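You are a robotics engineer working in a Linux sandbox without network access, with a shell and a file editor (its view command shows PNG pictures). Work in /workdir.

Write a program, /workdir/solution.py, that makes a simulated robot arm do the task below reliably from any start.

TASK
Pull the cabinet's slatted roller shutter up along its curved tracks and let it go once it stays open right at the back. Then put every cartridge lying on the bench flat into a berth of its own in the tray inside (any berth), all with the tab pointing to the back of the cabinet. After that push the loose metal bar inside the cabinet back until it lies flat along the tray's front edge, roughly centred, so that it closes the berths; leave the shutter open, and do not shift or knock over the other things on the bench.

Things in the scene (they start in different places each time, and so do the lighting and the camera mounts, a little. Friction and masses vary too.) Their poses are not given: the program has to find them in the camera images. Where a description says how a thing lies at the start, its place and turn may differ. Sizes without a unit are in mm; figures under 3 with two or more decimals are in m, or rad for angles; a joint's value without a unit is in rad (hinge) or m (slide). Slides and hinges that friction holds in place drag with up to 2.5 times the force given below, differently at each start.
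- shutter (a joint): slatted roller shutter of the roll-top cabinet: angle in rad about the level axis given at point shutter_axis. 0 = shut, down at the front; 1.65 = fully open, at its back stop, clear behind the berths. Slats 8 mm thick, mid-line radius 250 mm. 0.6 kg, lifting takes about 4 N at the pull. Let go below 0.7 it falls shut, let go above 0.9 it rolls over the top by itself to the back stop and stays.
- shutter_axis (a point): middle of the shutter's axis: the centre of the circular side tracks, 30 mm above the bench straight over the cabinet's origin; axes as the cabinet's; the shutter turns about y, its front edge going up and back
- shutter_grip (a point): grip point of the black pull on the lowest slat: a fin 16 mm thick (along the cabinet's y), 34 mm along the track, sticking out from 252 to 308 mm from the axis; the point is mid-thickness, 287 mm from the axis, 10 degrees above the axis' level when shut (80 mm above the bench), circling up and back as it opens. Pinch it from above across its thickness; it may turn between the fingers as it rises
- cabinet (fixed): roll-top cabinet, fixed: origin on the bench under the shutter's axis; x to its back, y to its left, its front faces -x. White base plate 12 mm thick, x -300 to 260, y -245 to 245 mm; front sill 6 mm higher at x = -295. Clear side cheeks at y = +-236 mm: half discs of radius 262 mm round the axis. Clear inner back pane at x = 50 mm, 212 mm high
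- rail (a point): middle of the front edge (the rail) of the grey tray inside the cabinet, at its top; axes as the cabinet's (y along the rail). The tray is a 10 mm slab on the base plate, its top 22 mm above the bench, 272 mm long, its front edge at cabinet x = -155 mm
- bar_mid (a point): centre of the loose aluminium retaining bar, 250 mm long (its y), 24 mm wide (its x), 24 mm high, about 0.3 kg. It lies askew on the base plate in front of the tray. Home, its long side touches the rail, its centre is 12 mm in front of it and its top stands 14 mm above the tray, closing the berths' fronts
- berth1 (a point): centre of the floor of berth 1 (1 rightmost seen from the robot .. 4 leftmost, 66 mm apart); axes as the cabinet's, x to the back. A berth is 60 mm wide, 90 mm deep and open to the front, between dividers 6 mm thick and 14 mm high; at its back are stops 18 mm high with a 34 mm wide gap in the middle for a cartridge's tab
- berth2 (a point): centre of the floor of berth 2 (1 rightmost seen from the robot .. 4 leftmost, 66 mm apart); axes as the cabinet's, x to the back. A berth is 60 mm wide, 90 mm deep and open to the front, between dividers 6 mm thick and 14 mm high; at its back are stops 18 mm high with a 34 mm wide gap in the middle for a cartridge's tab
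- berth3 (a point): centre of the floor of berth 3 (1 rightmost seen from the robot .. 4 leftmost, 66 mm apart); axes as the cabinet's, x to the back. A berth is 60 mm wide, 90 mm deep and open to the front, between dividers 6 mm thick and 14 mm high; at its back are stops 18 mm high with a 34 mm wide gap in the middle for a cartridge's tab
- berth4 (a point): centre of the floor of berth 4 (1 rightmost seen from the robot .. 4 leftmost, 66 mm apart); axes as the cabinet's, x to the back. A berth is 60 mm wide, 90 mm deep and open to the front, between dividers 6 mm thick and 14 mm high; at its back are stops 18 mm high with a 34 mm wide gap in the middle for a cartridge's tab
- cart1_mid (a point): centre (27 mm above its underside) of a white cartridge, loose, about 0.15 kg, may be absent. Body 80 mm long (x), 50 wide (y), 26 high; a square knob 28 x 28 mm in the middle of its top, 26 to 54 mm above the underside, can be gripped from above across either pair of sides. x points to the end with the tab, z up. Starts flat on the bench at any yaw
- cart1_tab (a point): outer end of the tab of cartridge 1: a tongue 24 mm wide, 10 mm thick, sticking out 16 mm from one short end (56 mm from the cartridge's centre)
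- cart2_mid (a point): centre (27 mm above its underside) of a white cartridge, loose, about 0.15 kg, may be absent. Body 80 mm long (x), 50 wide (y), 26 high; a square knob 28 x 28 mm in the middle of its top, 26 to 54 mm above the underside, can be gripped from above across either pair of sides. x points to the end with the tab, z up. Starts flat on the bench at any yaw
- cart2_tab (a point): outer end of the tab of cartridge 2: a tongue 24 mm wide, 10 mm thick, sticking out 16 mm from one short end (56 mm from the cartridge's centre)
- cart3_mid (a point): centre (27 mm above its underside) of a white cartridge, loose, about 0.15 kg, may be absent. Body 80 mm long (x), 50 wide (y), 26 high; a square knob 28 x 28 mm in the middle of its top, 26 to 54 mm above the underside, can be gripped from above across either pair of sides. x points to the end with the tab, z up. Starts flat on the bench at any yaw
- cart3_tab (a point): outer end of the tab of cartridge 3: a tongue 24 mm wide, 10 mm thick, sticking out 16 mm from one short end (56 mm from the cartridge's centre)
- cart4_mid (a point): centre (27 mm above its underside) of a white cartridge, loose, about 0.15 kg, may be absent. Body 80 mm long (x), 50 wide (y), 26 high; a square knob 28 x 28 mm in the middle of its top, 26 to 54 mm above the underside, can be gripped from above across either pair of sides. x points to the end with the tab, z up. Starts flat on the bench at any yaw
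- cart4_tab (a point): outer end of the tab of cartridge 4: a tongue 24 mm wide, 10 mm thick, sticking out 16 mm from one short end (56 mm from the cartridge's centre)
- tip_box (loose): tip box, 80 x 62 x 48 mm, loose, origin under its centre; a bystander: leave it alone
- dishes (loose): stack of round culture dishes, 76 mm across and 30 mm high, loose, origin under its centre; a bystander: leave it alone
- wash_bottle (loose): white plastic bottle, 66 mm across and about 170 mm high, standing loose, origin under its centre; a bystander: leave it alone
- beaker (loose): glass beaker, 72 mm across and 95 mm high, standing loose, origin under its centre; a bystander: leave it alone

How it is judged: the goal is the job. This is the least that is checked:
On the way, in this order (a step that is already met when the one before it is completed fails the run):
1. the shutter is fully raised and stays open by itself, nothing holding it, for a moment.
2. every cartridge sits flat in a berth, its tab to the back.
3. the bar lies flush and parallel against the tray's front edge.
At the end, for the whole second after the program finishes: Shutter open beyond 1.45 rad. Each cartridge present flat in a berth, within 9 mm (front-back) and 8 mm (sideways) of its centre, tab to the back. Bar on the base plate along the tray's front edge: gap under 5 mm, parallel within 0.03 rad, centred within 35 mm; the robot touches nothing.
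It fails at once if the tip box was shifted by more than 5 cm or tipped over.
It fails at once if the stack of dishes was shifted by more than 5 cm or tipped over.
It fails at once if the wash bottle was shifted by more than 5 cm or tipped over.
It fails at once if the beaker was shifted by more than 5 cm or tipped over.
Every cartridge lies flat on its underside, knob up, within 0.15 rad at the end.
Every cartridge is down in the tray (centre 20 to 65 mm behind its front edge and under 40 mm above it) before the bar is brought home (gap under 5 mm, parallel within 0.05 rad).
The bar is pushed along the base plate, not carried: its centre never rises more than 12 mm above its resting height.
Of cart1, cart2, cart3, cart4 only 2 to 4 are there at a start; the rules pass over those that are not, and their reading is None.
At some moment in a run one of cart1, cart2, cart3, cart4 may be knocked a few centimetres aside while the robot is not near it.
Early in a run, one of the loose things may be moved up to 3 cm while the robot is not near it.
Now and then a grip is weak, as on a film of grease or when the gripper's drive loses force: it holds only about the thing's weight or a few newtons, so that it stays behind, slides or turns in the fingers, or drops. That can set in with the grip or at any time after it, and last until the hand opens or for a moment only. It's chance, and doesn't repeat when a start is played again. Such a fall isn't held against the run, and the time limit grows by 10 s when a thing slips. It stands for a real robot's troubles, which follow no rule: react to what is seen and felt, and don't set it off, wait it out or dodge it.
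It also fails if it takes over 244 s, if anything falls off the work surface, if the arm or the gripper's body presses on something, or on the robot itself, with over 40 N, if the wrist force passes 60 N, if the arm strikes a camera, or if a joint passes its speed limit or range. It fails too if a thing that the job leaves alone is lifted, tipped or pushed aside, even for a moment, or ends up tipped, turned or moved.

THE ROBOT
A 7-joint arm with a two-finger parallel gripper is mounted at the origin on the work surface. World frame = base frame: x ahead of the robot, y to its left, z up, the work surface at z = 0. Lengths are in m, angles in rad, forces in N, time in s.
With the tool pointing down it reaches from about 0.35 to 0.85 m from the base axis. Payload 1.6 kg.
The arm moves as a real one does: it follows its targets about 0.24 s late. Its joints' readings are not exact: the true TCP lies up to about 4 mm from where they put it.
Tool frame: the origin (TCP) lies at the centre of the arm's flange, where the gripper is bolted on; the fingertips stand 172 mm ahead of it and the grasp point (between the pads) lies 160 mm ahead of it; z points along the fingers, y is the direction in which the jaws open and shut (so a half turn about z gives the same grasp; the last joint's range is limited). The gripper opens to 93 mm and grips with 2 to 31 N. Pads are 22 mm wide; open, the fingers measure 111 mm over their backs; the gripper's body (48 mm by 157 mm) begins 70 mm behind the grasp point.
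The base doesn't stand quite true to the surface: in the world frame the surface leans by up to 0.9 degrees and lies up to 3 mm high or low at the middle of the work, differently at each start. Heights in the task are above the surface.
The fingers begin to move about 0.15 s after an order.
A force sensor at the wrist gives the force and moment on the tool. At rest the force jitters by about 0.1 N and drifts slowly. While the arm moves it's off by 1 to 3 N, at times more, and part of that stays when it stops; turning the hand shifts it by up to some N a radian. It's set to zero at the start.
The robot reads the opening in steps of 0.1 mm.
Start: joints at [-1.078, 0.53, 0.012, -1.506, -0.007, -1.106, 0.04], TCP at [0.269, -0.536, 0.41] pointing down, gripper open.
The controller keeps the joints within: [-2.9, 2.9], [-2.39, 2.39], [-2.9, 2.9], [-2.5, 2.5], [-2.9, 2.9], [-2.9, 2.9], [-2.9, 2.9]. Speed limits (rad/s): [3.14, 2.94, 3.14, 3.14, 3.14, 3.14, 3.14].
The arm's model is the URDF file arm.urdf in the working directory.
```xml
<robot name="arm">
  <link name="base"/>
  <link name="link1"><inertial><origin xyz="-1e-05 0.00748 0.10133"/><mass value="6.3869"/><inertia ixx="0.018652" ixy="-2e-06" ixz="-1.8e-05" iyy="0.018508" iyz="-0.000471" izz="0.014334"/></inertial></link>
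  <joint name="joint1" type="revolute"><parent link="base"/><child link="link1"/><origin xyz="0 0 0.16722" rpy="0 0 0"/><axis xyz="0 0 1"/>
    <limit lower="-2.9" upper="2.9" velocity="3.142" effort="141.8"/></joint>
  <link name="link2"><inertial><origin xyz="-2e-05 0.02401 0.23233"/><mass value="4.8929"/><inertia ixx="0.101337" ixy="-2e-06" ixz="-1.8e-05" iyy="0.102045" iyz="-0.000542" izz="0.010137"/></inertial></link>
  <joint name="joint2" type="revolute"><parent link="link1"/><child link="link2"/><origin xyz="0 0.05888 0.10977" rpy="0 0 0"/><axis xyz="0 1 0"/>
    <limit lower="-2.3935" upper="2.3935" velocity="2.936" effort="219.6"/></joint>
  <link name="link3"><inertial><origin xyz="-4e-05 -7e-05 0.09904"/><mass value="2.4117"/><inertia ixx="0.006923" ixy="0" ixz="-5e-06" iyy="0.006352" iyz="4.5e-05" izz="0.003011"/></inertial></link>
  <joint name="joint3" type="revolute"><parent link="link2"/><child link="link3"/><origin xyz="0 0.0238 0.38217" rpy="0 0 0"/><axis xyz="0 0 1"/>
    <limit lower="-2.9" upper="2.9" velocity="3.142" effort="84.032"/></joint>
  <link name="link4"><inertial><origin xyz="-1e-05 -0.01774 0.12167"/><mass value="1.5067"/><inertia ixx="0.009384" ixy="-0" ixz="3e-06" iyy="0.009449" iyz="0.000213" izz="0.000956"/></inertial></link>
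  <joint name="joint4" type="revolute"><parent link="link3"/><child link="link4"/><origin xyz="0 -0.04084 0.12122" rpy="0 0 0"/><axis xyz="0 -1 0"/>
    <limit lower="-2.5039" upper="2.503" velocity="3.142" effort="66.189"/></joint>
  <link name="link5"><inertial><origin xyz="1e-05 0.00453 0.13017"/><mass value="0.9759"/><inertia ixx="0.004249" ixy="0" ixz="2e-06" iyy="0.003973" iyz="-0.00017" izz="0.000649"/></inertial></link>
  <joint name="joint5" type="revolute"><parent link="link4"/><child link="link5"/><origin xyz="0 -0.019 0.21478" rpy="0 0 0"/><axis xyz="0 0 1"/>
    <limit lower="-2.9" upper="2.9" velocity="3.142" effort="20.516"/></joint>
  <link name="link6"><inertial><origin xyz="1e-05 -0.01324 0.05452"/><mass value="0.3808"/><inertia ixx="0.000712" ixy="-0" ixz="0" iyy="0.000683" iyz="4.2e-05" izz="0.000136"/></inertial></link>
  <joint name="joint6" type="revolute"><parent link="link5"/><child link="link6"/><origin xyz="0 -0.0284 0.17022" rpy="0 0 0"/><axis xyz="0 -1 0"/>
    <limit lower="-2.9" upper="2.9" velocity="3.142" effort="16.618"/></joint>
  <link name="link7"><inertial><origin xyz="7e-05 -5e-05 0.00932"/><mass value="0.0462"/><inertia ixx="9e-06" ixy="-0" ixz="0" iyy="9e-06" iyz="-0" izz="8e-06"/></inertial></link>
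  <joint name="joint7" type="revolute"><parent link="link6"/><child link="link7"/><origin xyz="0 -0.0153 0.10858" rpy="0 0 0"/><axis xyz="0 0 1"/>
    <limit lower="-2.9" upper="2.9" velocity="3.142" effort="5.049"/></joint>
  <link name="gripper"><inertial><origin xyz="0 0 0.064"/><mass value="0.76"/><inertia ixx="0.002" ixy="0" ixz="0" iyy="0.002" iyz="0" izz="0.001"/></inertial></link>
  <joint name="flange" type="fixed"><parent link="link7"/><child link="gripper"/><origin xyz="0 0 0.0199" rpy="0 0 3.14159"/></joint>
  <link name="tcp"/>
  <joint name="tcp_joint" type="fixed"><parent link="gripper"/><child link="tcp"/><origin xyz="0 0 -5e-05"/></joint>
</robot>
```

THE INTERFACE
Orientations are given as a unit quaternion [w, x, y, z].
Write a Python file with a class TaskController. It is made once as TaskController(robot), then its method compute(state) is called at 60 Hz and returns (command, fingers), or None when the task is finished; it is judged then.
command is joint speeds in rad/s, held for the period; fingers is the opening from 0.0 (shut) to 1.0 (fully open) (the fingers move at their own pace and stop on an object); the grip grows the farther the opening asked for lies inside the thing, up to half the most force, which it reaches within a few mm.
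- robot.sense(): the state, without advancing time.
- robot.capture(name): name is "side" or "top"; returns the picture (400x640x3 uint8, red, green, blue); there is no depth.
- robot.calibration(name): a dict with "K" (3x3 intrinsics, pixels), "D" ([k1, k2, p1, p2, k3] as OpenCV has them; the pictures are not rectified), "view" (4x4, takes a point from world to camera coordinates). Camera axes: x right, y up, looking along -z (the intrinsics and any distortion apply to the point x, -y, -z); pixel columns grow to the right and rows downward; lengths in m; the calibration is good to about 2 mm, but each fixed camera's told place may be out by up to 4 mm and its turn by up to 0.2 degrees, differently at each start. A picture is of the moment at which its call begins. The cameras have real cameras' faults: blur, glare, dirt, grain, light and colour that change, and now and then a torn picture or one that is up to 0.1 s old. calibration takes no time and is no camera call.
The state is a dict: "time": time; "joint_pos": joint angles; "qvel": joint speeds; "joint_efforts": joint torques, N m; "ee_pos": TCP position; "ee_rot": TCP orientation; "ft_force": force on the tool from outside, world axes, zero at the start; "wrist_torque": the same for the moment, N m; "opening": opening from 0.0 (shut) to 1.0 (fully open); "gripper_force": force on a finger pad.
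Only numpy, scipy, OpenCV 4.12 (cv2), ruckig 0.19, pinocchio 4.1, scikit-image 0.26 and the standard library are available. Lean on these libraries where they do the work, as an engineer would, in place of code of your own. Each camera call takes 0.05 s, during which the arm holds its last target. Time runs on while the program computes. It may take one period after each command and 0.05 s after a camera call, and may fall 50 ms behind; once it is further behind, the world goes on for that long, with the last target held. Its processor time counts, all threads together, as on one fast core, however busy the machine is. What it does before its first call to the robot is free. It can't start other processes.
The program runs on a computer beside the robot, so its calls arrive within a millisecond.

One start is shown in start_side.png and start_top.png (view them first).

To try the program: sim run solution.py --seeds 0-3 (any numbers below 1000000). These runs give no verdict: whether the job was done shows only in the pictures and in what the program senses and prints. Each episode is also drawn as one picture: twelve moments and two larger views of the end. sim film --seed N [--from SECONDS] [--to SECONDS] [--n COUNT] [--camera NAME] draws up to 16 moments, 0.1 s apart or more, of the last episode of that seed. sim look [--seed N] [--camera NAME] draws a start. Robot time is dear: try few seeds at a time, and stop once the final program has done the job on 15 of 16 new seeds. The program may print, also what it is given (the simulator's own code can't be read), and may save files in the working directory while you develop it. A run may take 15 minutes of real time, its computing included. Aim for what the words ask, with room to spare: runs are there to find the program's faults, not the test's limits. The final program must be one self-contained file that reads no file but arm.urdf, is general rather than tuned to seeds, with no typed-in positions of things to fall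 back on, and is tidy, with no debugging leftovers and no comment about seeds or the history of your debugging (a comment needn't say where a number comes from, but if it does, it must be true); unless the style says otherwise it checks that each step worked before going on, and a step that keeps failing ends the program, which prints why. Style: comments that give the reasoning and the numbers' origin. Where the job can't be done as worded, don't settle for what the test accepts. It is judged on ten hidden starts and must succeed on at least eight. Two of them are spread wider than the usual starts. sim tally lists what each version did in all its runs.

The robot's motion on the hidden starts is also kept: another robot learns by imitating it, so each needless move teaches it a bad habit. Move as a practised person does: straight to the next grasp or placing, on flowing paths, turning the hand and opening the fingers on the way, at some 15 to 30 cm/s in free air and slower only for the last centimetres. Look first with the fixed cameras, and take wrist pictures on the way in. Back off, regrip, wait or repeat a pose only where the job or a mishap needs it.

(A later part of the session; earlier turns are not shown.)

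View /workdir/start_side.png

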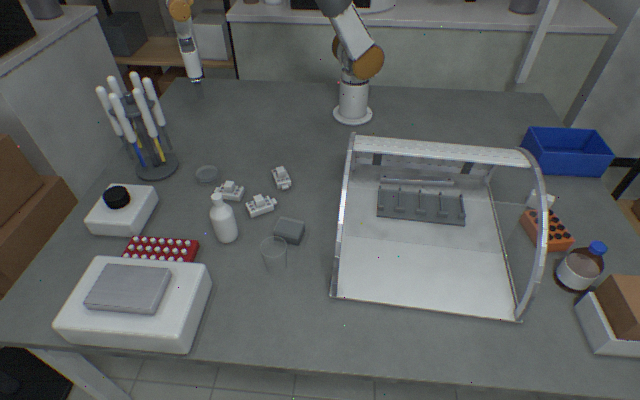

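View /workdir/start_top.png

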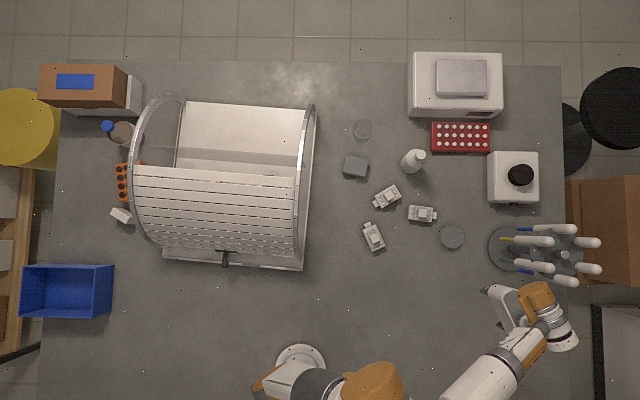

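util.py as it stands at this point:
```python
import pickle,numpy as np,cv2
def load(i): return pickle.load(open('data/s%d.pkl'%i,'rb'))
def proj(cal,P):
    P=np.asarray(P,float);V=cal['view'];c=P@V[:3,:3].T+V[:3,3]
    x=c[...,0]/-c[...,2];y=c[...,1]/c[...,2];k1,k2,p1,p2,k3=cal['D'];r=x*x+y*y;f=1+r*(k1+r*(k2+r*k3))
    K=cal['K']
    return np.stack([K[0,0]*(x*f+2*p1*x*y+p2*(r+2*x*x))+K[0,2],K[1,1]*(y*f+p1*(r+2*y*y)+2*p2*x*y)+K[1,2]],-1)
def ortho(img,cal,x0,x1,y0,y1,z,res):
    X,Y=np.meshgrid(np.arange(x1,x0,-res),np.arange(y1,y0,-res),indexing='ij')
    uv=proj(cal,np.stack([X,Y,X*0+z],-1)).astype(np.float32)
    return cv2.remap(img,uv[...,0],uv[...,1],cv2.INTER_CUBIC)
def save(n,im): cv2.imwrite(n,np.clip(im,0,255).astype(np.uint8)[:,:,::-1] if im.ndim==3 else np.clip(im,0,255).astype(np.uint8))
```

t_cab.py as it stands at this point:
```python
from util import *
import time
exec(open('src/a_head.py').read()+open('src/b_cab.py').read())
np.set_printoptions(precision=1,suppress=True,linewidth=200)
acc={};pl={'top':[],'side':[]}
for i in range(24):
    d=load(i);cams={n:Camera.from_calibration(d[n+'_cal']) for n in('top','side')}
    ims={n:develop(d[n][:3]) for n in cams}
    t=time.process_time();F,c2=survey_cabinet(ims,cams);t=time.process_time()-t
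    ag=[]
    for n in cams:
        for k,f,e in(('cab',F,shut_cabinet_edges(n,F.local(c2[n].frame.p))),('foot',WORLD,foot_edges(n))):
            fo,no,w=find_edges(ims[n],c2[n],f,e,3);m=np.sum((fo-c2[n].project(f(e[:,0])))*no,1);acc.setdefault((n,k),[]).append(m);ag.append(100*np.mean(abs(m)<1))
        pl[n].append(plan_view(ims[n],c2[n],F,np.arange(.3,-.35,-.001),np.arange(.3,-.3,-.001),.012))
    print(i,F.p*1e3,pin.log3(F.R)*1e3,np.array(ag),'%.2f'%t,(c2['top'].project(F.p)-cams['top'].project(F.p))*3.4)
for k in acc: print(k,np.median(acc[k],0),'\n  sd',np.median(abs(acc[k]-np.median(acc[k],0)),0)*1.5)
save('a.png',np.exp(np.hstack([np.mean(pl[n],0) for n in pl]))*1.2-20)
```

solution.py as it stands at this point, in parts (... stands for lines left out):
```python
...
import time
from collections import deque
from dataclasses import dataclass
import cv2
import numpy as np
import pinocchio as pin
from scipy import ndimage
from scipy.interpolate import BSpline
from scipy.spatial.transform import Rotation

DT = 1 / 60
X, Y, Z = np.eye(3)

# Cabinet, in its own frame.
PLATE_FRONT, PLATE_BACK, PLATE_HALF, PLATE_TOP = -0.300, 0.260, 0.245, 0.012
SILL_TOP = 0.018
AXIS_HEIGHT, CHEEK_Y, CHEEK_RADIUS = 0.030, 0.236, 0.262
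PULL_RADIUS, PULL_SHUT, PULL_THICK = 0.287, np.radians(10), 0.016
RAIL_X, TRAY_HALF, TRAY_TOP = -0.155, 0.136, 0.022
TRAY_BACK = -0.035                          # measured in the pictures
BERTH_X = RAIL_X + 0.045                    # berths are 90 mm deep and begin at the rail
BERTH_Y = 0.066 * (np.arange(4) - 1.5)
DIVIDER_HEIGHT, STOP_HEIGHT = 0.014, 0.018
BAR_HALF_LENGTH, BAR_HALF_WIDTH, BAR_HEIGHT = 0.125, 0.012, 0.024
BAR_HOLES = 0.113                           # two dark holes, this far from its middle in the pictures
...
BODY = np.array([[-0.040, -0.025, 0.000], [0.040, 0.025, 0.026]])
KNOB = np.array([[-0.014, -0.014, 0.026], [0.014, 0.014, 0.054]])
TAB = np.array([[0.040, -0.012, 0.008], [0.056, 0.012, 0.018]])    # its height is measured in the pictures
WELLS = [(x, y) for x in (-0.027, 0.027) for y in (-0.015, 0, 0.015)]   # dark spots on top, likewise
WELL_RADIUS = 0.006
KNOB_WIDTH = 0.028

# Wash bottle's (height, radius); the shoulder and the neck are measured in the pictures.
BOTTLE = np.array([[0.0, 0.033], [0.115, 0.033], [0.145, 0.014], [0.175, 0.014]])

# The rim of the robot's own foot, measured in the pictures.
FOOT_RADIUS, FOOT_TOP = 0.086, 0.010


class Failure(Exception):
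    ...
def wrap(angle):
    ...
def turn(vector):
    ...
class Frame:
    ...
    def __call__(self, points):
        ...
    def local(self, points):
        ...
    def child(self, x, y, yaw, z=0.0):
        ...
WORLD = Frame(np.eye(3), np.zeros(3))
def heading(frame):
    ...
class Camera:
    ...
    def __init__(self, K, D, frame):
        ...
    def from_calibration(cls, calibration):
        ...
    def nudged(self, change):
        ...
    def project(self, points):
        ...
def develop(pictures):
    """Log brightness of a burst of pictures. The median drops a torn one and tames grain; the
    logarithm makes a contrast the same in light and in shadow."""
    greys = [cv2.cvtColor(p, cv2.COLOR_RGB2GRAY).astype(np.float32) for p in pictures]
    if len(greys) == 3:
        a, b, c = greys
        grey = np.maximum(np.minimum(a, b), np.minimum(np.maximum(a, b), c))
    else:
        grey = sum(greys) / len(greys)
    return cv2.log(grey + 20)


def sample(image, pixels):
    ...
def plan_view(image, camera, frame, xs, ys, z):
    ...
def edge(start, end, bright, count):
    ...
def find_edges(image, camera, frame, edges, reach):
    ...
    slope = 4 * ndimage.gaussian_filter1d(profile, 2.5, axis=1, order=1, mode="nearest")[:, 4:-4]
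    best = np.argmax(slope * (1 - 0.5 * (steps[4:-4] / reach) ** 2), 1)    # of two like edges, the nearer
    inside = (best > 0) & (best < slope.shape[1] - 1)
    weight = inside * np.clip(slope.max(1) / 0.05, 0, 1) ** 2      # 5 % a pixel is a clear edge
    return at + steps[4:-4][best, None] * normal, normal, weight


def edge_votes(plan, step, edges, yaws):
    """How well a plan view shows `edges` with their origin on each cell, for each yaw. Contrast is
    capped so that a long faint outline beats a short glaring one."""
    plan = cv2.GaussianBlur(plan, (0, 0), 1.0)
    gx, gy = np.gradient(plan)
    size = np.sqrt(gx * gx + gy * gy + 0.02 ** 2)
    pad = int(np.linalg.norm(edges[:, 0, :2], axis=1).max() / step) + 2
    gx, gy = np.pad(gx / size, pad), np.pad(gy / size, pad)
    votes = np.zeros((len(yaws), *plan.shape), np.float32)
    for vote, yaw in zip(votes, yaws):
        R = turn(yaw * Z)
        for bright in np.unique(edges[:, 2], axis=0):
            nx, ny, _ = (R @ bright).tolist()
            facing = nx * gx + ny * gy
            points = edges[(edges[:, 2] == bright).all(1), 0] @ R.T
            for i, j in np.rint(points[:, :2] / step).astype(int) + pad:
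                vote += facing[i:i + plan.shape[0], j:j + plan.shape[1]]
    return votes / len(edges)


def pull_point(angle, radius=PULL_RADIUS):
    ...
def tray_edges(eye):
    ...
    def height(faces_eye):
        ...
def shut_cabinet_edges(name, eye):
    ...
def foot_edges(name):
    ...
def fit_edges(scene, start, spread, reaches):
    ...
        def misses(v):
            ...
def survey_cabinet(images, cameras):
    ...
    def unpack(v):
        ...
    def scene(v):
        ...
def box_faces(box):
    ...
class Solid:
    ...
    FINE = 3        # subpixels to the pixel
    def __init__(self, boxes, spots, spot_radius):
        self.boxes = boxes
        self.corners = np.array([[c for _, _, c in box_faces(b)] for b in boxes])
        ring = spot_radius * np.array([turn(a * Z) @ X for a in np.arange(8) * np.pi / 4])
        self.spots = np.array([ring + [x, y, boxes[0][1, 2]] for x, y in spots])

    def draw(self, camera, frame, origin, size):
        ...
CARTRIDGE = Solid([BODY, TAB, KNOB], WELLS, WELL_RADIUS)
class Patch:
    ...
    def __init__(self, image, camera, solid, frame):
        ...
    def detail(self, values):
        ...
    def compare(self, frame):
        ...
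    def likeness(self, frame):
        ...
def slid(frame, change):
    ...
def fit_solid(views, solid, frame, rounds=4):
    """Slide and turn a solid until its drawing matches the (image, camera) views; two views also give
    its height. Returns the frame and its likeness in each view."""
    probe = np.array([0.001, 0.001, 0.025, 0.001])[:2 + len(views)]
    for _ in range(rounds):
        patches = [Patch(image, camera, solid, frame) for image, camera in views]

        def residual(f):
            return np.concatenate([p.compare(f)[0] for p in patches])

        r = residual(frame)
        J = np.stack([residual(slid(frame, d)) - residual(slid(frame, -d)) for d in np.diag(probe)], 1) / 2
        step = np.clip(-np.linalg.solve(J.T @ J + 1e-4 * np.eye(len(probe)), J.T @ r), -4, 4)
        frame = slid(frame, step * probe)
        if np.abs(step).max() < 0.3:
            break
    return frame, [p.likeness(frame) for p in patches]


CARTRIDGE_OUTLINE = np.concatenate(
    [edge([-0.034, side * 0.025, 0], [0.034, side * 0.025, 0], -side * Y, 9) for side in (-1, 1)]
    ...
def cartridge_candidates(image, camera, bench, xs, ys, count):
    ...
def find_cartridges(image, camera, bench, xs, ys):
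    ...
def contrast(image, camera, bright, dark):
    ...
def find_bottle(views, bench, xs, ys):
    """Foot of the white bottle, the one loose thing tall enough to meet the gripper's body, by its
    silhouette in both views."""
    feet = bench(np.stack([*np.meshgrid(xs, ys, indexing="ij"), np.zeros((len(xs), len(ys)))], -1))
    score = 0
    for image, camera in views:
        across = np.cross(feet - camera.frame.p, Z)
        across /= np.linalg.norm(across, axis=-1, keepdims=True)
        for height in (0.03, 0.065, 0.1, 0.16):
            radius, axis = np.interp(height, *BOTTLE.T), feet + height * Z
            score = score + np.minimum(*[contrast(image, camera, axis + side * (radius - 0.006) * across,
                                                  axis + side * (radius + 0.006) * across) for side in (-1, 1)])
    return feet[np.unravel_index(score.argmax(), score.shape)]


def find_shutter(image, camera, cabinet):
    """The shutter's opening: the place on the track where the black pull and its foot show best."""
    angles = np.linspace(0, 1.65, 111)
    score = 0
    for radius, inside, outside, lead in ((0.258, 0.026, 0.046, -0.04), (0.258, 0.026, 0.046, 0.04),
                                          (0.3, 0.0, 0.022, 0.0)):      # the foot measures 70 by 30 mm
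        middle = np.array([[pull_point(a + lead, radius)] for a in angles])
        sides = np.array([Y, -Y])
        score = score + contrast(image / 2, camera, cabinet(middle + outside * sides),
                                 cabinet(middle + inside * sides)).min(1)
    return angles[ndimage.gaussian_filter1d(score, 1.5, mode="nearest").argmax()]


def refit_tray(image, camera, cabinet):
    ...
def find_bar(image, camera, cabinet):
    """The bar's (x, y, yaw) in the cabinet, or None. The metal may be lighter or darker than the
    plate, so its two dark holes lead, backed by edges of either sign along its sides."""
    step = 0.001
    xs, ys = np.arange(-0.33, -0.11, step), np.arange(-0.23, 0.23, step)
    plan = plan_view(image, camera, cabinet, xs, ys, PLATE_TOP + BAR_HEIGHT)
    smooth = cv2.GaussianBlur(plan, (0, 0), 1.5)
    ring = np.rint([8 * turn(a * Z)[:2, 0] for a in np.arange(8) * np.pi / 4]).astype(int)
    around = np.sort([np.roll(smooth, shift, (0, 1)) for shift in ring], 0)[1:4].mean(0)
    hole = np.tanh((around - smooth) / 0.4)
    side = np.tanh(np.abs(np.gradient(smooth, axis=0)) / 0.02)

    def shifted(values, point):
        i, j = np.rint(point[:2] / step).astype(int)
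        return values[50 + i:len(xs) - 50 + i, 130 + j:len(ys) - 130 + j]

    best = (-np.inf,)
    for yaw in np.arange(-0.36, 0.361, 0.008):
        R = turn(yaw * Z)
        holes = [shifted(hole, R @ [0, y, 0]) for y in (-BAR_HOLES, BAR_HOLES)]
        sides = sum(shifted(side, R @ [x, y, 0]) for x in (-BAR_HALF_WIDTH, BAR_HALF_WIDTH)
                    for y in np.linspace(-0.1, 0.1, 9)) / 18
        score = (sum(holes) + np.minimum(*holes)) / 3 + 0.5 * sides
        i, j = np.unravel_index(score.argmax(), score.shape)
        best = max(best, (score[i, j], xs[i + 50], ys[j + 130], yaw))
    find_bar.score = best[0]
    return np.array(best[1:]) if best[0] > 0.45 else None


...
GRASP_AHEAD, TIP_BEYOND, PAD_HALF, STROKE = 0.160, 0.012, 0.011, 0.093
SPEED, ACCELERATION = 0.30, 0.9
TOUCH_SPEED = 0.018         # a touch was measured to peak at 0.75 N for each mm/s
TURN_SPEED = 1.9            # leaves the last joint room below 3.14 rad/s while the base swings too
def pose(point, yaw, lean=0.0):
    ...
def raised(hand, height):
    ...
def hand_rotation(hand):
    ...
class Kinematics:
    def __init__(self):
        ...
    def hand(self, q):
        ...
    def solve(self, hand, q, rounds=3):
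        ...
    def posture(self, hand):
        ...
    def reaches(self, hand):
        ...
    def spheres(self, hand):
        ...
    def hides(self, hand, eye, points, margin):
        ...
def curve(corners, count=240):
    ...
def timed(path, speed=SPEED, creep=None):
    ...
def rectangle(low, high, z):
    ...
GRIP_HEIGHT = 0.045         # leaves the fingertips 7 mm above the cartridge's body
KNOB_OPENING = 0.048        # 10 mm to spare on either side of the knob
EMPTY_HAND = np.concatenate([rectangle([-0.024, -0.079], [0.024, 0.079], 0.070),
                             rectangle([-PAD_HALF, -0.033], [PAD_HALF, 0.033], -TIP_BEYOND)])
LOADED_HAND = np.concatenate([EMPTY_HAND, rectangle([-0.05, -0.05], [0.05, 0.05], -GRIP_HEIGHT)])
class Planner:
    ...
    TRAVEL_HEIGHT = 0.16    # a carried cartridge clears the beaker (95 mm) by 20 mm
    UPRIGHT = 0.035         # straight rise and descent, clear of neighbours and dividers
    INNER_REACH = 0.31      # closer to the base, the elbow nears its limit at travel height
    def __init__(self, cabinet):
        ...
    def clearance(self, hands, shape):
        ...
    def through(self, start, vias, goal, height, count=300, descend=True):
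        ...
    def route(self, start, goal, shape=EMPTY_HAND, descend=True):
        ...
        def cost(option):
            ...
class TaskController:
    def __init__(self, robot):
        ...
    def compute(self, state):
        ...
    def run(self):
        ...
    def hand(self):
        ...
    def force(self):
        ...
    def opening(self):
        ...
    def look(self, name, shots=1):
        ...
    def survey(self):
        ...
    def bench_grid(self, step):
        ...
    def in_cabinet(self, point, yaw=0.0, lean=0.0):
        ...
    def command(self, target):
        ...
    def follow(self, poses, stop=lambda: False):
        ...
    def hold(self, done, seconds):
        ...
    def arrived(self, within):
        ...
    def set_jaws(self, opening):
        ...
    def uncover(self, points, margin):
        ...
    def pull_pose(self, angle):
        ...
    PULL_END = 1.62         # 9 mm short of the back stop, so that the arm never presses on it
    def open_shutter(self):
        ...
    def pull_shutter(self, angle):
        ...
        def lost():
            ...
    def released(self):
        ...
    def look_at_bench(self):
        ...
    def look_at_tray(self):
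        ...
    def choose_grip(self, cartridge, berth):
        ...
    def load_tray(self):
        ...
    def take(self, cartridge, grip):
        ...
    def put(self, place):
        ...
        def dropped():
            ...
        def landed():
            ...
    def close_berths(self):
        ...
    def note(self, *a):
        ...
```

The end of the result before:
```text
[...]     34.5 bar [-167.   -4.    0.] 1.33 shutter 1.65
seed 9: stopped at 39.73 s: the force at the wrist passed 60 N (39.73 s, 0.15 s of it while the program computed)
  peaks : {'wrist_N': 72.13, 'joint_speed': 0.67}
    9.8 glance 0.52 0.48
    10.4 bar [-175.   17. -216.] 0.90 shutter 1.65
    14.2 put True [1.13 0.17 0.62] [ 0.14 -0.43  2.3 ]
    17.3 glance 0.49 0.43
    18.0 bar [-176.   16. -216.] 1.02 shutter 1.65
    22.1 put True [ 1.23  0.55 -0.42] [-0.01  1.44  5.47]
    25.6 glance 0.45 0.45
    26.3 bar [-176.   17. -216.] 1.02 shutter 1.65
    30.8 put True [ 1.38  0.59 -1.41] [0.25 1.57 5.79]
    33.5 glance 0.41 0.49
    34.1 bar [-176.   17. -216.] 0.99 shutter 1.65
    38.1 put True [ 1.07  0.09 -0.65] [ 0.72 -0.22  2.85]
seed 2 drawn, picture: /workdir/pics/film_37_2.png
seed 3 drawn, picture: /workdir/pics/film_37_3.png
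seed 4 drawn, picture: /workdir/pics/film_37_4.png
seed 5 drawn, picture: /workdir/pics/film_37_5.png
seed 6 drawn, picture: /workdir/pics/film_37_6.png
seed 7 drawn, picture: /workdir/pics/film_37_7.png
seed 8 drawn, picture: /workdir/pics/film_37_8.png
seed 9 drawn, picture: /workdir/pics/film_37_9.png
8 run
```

```bash
cd /workdir; grep -A22 '^seed [46]:' run.log | grep 'seed\|loose\|take'; sim film --seed 2 --from 7.2 --to 8.01 --n 6 --camera side; sim film --seed 4 --from 26.5 --to 27.93 --n 6 --camera side;  sim film --seed 9 --from 34 --to 39.73 --n 6 --camera top
```

```text
seed 4: stopped at 27.93 s: the arm or the gripper's body pressed on something with over 40 N (gripper body/arm wrist3 on cheek_r) (27.93 s, 0.1 s of it while the program computed)
    7.0 loose [array([648.05, -77.89,   0.7 ,  -0.61]), array([ 505.42, -268.7 ,    3.85,   -1.71]), array([ 654.82, -190.88,    1.31,    2.93]), array([ 388.23, -412.02,    6.33,    2.82])] bottle [717.01 590.05  -4.28] off [-0.   -1.69 -0.  ]
    11.0 take [ 0.68  0.44 -0.19] [ 0.39 -0.41  0.05 -0.32  0.  ]
    15.6 loose [array([ 505.47, -268.77,    3.85,   -1.71]), array([647.89, -78.2 ,   0.7 ,  -0.61]), array([ 654.9 , -190.71,    1.31,    2.93])] bottle [705.01 545.05  -3.84] off [-0.   -1.69 -0.  ]
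    19.4 take [0.58 0.06 0.17] [ 0.51 -0.27  0.05  1.43  0.  ]
    23.4 loose [array([647.81, -77.86,   0.7 ,  -0.61]), array([ 654.87, -190.62,    1.31,    2.94])] bottle [741.01 539.05  -4.3 ] off [-0.   -1.69 -0.  ]
    26.9 take [ 0.46  0.45 -0.21] [ 0.65 -0.08  0.05  0.96  0.  ]
seed 5: stopped at 8.00 s: the force at the wrist passed 60 N (8.0 s, 0.08 s of it while the program computed)
seed 6: stopped at 30.43 s: the arm or the gripper's body pressed on something with over 40 N (gripper body/arm wrist3 on cheek_r) (30.43 s, 0.1 s of it while the program computed)
    6.8 loose [array([ 660.72, -164.46,    1.25,   -2.08]), array([ 513.13, -147.12,    2.92,    0.39]), array([ 446.27, -318.87,    3.65,    0.24]), array([ 564.89, -260.07,    2.33,    1.77])] bottle [ 644.06 -179.      1.43] off [-0.  -1.9 -0. ]
    10.4 take [-0.88  0.1  -0.73] [ 0.45 -0.32  0.05  0.24  0.  ]
    14.5 loose [array([ 661.04, -164.49,    1.25,   -2.08]), array([ 512.96, -146.88,    2.92,    0.39]), array([ 564.56, -260.67,    2.33,    1.77])] bottle [ 644.06 -179.      1.43] off [-0.  -1.9 -0. ]
    17.9 take [-0.24 -0.62  0.26] [ 0.51 -0.15  0.05  0.39  0.  ]
    21.8 loose [array([ 660.99, -164.76,    1.25,   -2.07]), array([ 580.76, -199.11,    2.16,    1.75])] bottle [ 647.06 -179.      1.39] off [-0.  -1.9 -0. ]
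    25.2 take [-0.19  0.75 -0.07] [ 0.58 -0.2   0.05  0.18  0.  ]
    29.0 loose [array([ 660.78, -164.56,    1.25,   -2.08])] bottle [ 644.06 -179.      1.43] off [-0.  -1.9 -0. ]
picture: /workdir/pics/part_0_2.png
picture: /workdir/pics/part_1_4.png
picture: /workdir/pics/part_2_9.png
```

View /workdir/pics/part_0_2.png

View /workdir/pics/part_1_4.png

View /workdir/pics/part_2_9.png

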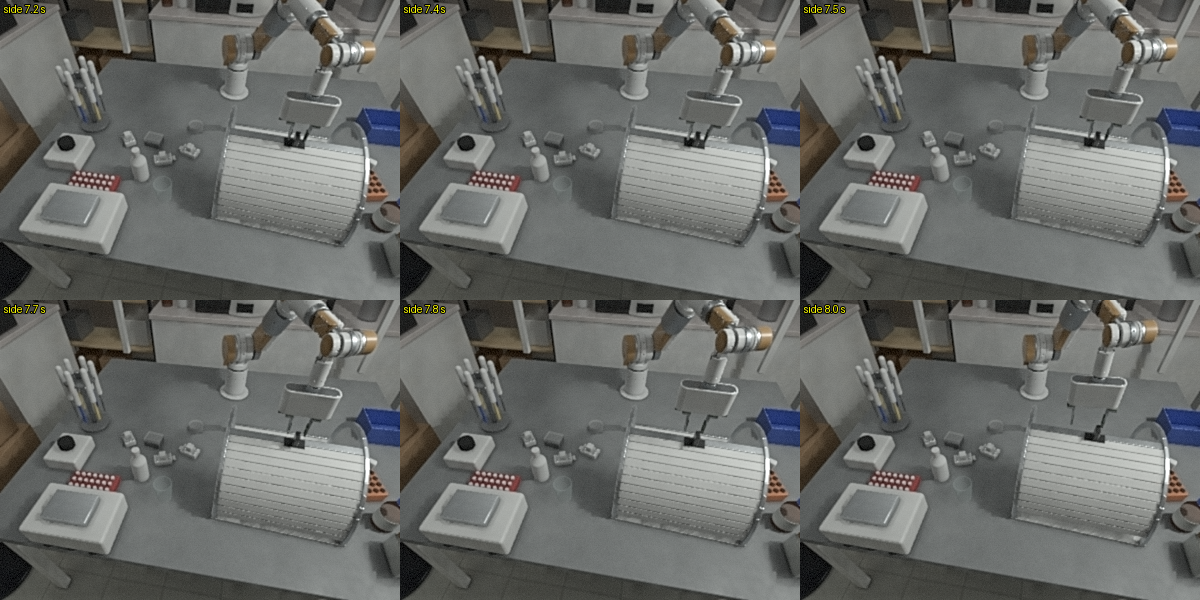

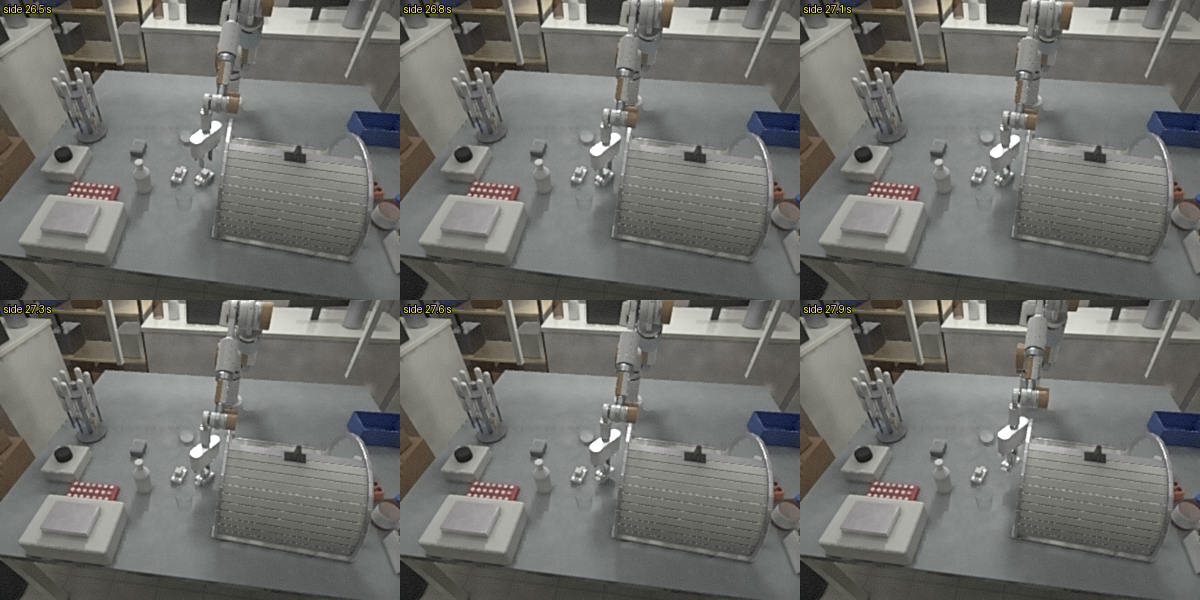

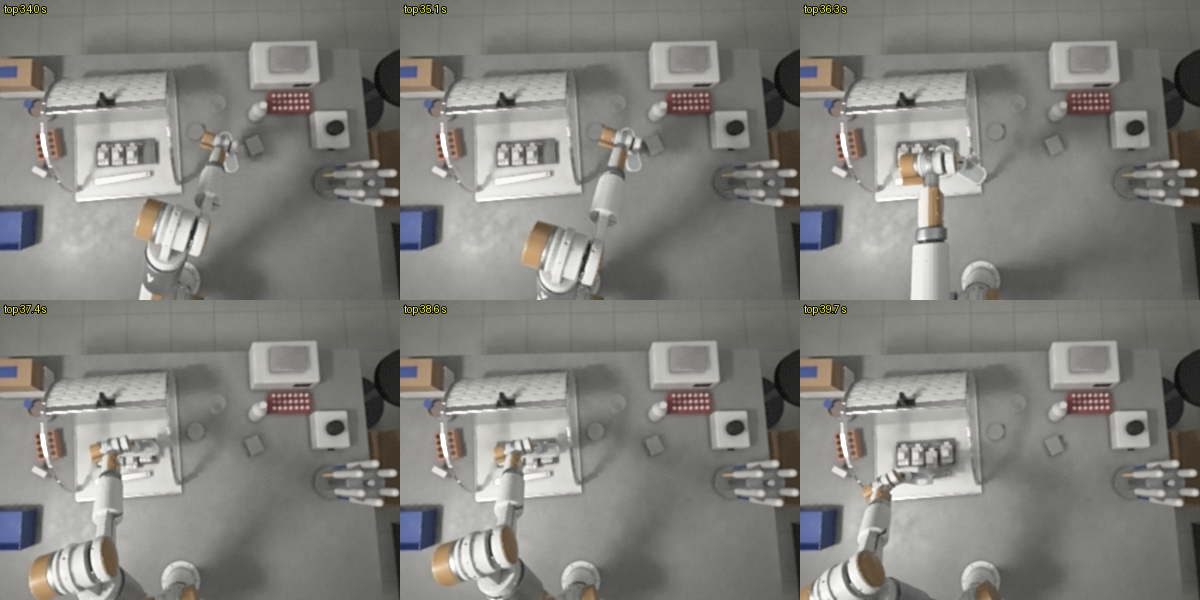

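```bash
cd /workdir; python3 - <<'E'
def sub(s,a,b):
    assert s.count(a)==1,a
    return s.replace(a,b)
s=open('src/b_cab.py').read()
s=sub(s,"    return cv2.log(grey + 20)","""    ring = np.array([[1, 1, 1], [1, 0, 1], [1, 1, 1]], np.uint8)
    grey = np.clip(grey, cv2.erode(grey, ring) - 15, cv2.dilate(grey, ring) + 15)      # dead and hot pixels
    return cv2.log(grey + 20)""")
s=sub(s,'''def edge_votes(plan, step, edges, yaws):
    """How well a plan view shows `edges` with their origin on each cell, for each yaw. Contrast is
    capped so that a long faint outline beats a short glaring one."""
    plan = cv2.GaussianBlur(plan, (0, 0), 1.0)
    gx, gy = np.gradient(plan)
    size = np.sqrt(gx * gx + gy * gy + 0.02 ** 2)
''','''def slopes(image, blur=1.0, cap=0.02):
    """Gradient along rows and columns, capped so that a long faint outline beats a short glaring one."""
    gx, gy = np.gradient(cv2.GaussianBlur(image, (0, 0), blur))
    size = np.sqrt(gx * gx + gy * gy + cap ** 2)
    return gx / size, gy / size


def edge_votes(plan, step, edges, yaws):
    """How well a plan view shows `edges` with their origin on each cell, for each yaw."""
''')
s=sub(s,"    gx, gy = np.pad(gx / size, pad), np.pad(gy / size, pad)","    gx, gy = (np.pad(g, pad) for g in slopes(plan))")
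open('src/b_cab.py','w').write(s)
s=open('src/d_things.py').read()
a=s.index("    score = 0\n    for image, camera in views");b=s.index("def find_shutter")
s=s[:a]+'''    feet, score = feet.reshape(-1, 1, 3), 0
    heights = np.linspace(0.015, 0.165, 12)[:, None]
    radii = np.interp(heights, *BOTTLE.T)
    for image, camera in views:
        gradient = np.dstack(slopes(image, 0.7, 0.03)[::-1])
        foot, cap = camera.project(feet), camera.project(feet + BOTTLE[-1, 0] * Z)
        up = (cap - foot) / np.linalg.norm(cap - foot, axis=-1, keepdims=True)
        across = up[..., ::-1] * [1, -1]
        axis = camera.project(feet + heights * Z)
        half = radii * camera.K[0, 0] / camera.frame.local(feet + heights * Z)[..., 2:]
        for side in (-1, 1):        # a shaded flank may be darker than the bench, so either sign counts
            rise = -side * np.sum(sample(gradient, axis + side * half * across) * across, -1)
            score = score + np.mean(rise ** 2 + 0.3 * rise, 1)
        # The body is plain: no edge crosses it.
        score = score - 1.5 * np.mean(np.sum(sample(gradient, axis[:, :7]) * up, -1) ** 2, 1)
    find_bottle.s = score.reshape(len(xs), len(ys))
    return feet[score.argmax(), 0]


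'''+s[b:]
open('src/d_things.py','w').write(s)
E
cat src/[a-z]_*.py > solution.py
cat > t_bot.py <<'E'
from util import *
from solution import *
cv2.setNumThreads(1)
np.set_printoptions(precision=3,suppress=True,linewidth=200)
T=[]
for i in range(24):
    d=load(i);cams={n:Camera.from_calibration(d[n+'_cal']) for n in('top','side')}
    ims={n:develop(d[n][:2]) for n in cams}
    F,c=survey_cabinet(ims,cams)
    B=F.child(*F.local([0,0,0])[:2],-heading(F))
    t=time.process_time()
    p=find_bottle([(ims[n],c[n]) for n in c],B,np.arange(.25,.92,.005),np.arange(-.62,F.p[1]-.25,.005))
    t=time.process_time()-t
    s=find_bottle.s.copy();m=s.max();a,b=np.unravel_index(s.argmax(),s.shape);s[max(a-10,0):a+10,max(b-10,0):b+10]=-9
    print(i,p,'%.2f %.2f t%.2f'%(m,s.max(),t))
    for n in c:
        ce=c[n].project(p+.085*Z);im=cv2.resize(cv2.getRectSubPix(d[n][0],(70,70),tuple(ce)),None,fx=3,fy=3,interpolation=cv2.INTER_CUBIC)
        for h,r in BOTTLE:
            for a in np.arange(12)*np.pi/6: cv2.circle(im,tuple(np.rint((c[n].project(p+[r*np.cos(a),r*np.sin(a),h])-ce+35)*3-.5).astype(int)),1,(255,0,0),-1)
        T.append(im)
save('a.png',np.vstack([np.hstack(T[i:i+8]) for i in range(0,48,8)]))
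E
OMP_NUM_THREADS=1 python3 t_bot.py
```

View /workdir/a.png

```text
0 [ 0.71 -0.32 -0.  ] 3.28 1.93 t0.12
1 [ 0.735 -0.325 -0.003] 3.09 1.74 t0.13
2 [ 0.715 -0.35  -0.002] 3.32 1.35 t0.14
3 [ 0.745 -0.355  0.002] 3.27 1.86 t0.15
4 [ 0.735 -0.33   0.001] 2.09 1.58 t0.14
5 [ 0.725 -0.35  -0.003] 3.13 1.45 t0.13
6 [ 0.755 -0.36  -0.   ] 2.35 1.94 t0.12
7 [ 0.71  -0.375 -0.001] 3.37 1.54 t0.14
8 [ 0.68  -0.4    0.001] 2.16 1.53 t0.16
9 [ 0.75  -0.365 -0.002] 3.06 1.46 t0.16
10 [ 0.695 -0.395 -0.005] 2.65 1.74 t0.13
11 [ 0.71  -0.365 -0.002] 2.66 1.44 t0.14
12 [ 0.63  -0.105  0.001] 2.10 1.84 t0.11
13 [ 0.77  -0.325 -0.002] 3.42 1.62 t0.16
14 [ 0.695 -0.375  0.005] 2.10 1.68 t0.14
15 [ 0.535 -0.115 -0.   ] 2.02 1.99 t0.12
16 [ 0.675 -0.15   0.001] 2.16 1.79 t0.11
17 [ 0.74  -0.365 -0.004] 2.61 1.51 t0.13
18 [ 0.75 -0.31  0.  ] 2.33 1.94 t0.13
19 [ 0.69  -0.375 -0.001] 1.65 1.52 t0.11
20 [ 0.72  -0.375  0.004] 2.16 1.41 t0.13
21 [ 0.725 -0.345  0.001] 2.78 1.84 t0.09
22 [ 0.7   -0.35  -0.001] 3.58 1.63 t0.13
23 [ 0.695 -0.355  0.003] 1.98 1.46 t0.14
```

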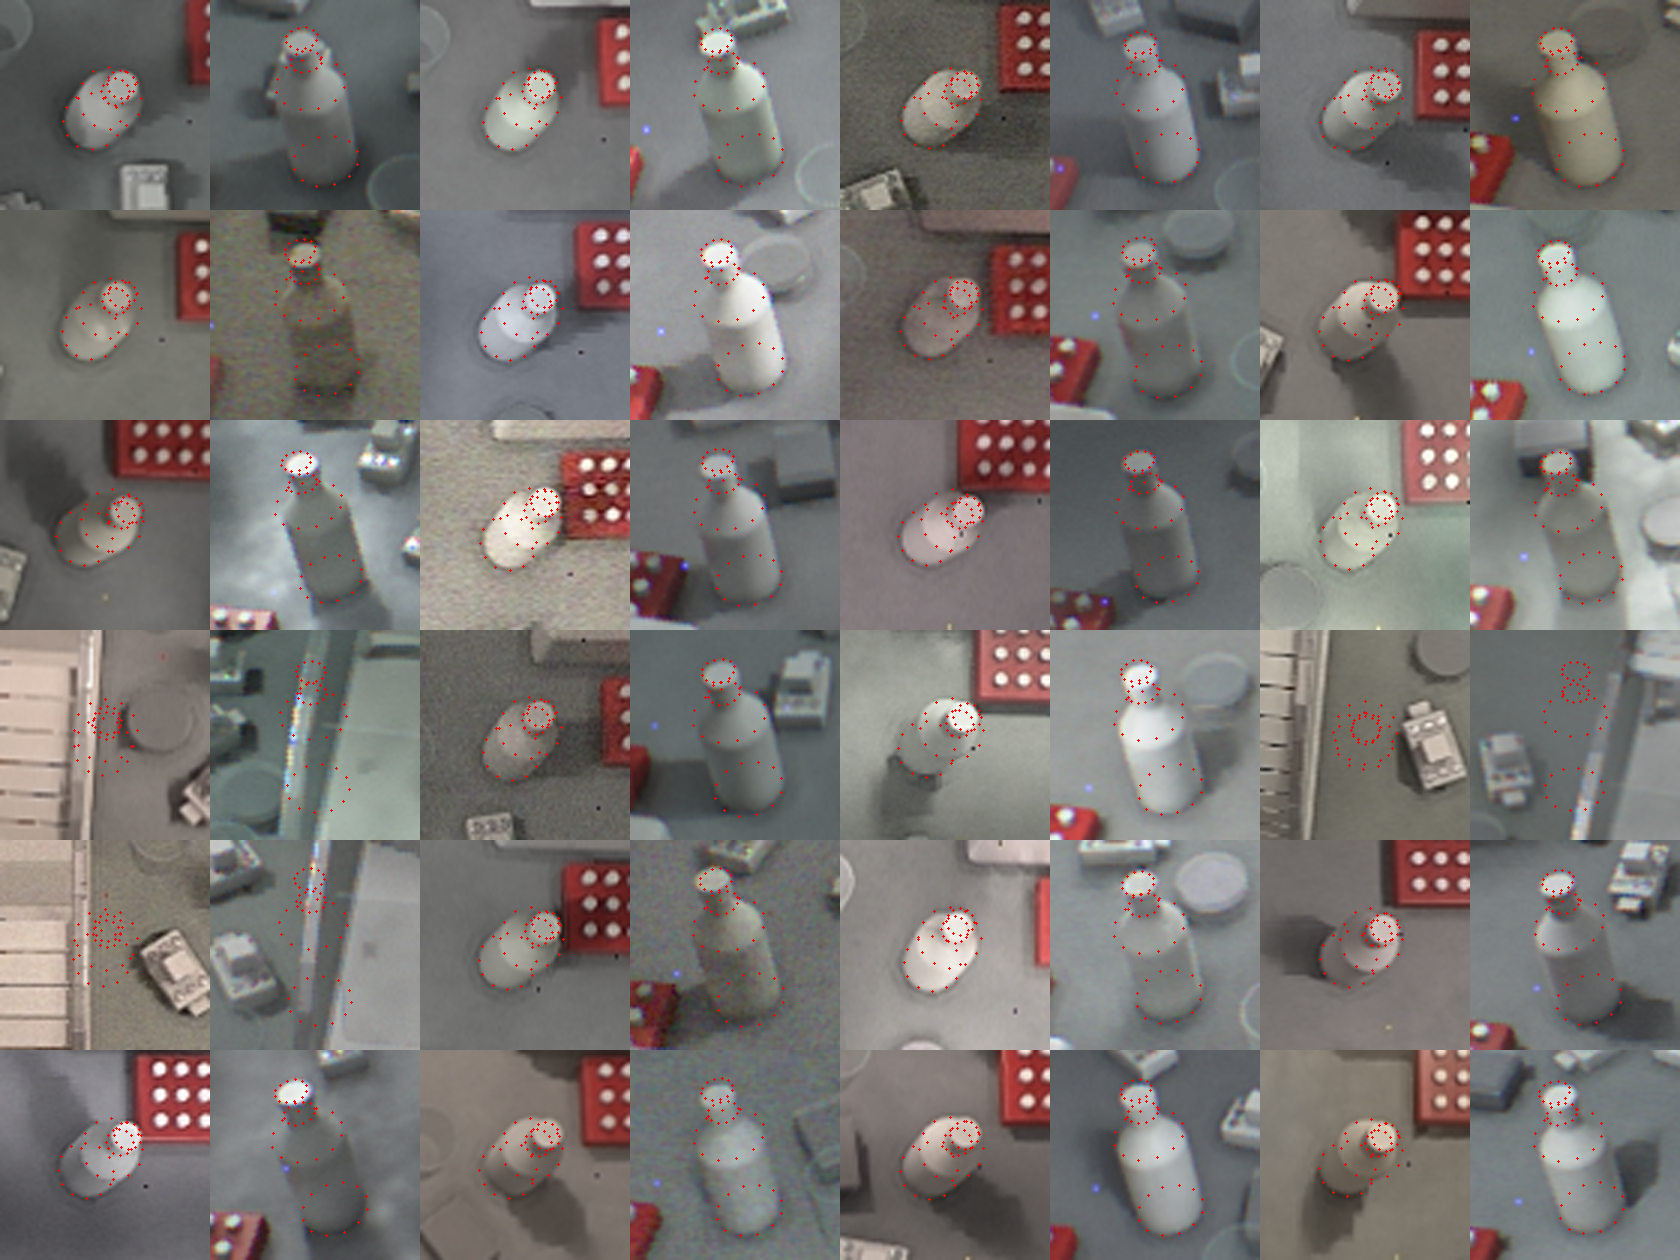

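```bash
cd /workdir; cat > ed.py <<'E'
def sub(s,a,b):
    assert s.count(a)==1,(s.count(a),a)
    return s.replace(a,b)
def cut(s,a,b,new):
    i=s.index(a);j=s.index(b,i) if b else len(s)
    return s[:i]+new+s[j:]
def rd(n): return open('src/'+n+'.py').read()
def wr(n,s): open('src/'+n+'.py','w').write(s)
E
python3 - <<'E'
from ed import *
s=rd('a_head');s=sub(s,"[0.115, 0.033], [0.145, 0.014], [0.175, 0.014]","[0.110, 0.033], [0.140, 0.014], [0.172, 0.014]");wr('a_head',s)
s=rd('d_things')
s=cut(s,"    heights = np.linspace(0.015","    find_bottle.s",'''    tall, neck = BOTTLE[-1]
    shares = np.linspace(0.1, 0.8, 7)[:, None]
    for image, camera in views:
        gradient = np.dstack(slopes(image, 0.7, 0.03)[::-1])
        foot, cap = camera.project(feet), camera.project(feet + tall * Z)
        up = (cap - foot) / np.linalg.norm(cap - foot, axis=-1, keepdims=True)
        across = up[..., ::-1] * [1, -1]
        axis = foot + shares * (cap - foot)
        half = np.interp(shares * tall, *BOTTLE.T) * camera.K[0, 0] / camera.frame.local(feet + tall / 2 * Z)[..., 2:]

        def rise(pixels, direction):
            return np.einsum("...k,...k", sample(gradient, pixels), direction)

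        for side in (-1, 1):        # a shaded flank may be darker than the bench, so either sign counts
            score = score + 0.5 * np.mean(rise(axis + side * half * across, across) ** 2, 1)
        score = score - np.mean(rise(axis[:, :5], up) ** 2, 1)      # no edge crosses the plain body
        a, b = (camera.project(feet + tall * Z + neck * d) - cap for d in (X, Y))
        rim = CIRCLE[:, :1] * a + CIRCLE[:, 1:2] * b                # the cap is a bright disc
        score = score - 2 * np.mean(rise(cap + rim, rim) / np.linalg.norm(rim, axis=-1), 1)
''')
s=sub(s,"np.rint([8 * turn(a * Z)[:2, 0] for a in np.arange(8) * np.pi / 4])","np.rint(8 * CIRCLE[:, :2])")
wr('d_things',s)
s=rd('c_cart');s=cut(s,"        ring = spot_radius","\n    def draw","        self.spots = np.array([spot_radius * CIRCLE + [x, y, boxes[0][1, 2]] for x, y in spots])\n");wr('c_cart',s)
s=rd('a_head');s=sub(s,"X, Y, Z = np.eye(3)\n","X, Y, Z = np.eye(3)\nCIRCLE = np.array([[np.cos(a), np.sin(a), 0] for a in np.arange(8) * np.pi / 4])\n");wr('a_head',s)
E
cat src/[a-z]_*.py > solution.py; OMP_NUM_THREADS=1 python3 t_bot.py
python3 - <<'E'
from util import *
from solution import *
T=[]
for i in range(24):
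    d=load(i);cams={n:Camera.from_calibration(d[n+'_cal']) for n in('top','side')}
    ims={n:develop(d[n][:2]) for n in cams}
    F,c=survey_cabinet(ims,cams)
    p=np.exp(plan_view(ims['side'],c['side'],F,np.arange(-.12,-.3,-.001),np.arange(.2,-.2,-.001),.036));T.append(p/p.max()*255)
for i in (0,1,3,8):
    d=pickle.load(open('data/run%d.pkl'%i,'rb'));F=Frame(*d['cab']);k=d['cams']['top'];c=Camera(k[0],k[1],Frame(k[2],k[3]))
    im=develop([p for t,n,p in d['pics'] if n=='top' and 9<t<12])
    p=np.exp(plan_view(im,c,F,np.arange(-.12,-.3,-.001),np.arange(.2,-.2,-.001),.036));T.append(p/p.max()*255)
save('a.png',np.vstack([np.hstack(T[i:i+4]) for i in range(0,28,4)]))
E
```

View /workdir/a.png

```text
0 [ 0.71 -0.32 -0.  ] 4.69 2.51 t0.08
1 [ 0.735 -0.325 -0.003] 4.93 2.11 t0.09
2 [ 0.715 -0.35  -0.002] 4.49 2.33 t0.10
3 [ 0.745 -0.355  0.002] 4.46 2.23 t0.10
4 [ 0.735 -0.325  0.001] 4.23 2.00 t0.09
5 [ 0.725 -0.35  -0.003] 4.19 1.96 t0.09
6 [ 0.76 -0.36 -0.  ] 4.58 1.84 t0.07
7 [ 0.71  -0.375 -0.001] 4.54 1.96 t0.10
8 [ 0.68  -0.395  0.001] 4.60 1.99 t0.08
9 [ 0.755 -0.365 -0.002] 4.27 2.57 t0.08
10 [ 0.695 -0.395 -0.005] 4.49 1.97 t0.07
11 [ 0.71  -0.365 -0.002] 4.47 2.33 t0.08
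12 [ 0.725 -0.335  0.001] 4.16 1.99 t0.09
13 [ 0.77  -0.325 -0.002] 4.85 2.09 t0.09
14 [ 0.695 -0.37   0.005] 4.17 2.44 t0.09
15 [ 0.695 -0.36  -0.003] 4.60 1.98 t0.08
16 [ 0.725 -0.355  0.001] 4.16 2.06 t0.06
17 [ 0.74  -0.365 -0.004] 4.22 2.06 t0.10
18 [ 0.745 -0.31   0.   ] 4.24 2.08 t0.09
19 [ 0.69  -0.375 -0.001] 4.45 2.13 t0.09
20 [ 0.72  -0.375  0.004] 4.63 2.09 t0.10
21 [ 0.73  -0.345  0.001] 4.16 2.45 t0.09
22 [ 0.705 -0.35  -0.001] 4.54 2.81 t0.10
23 [ 0.7   -0.35   0.003] 4.25 2.16 t0.11
```

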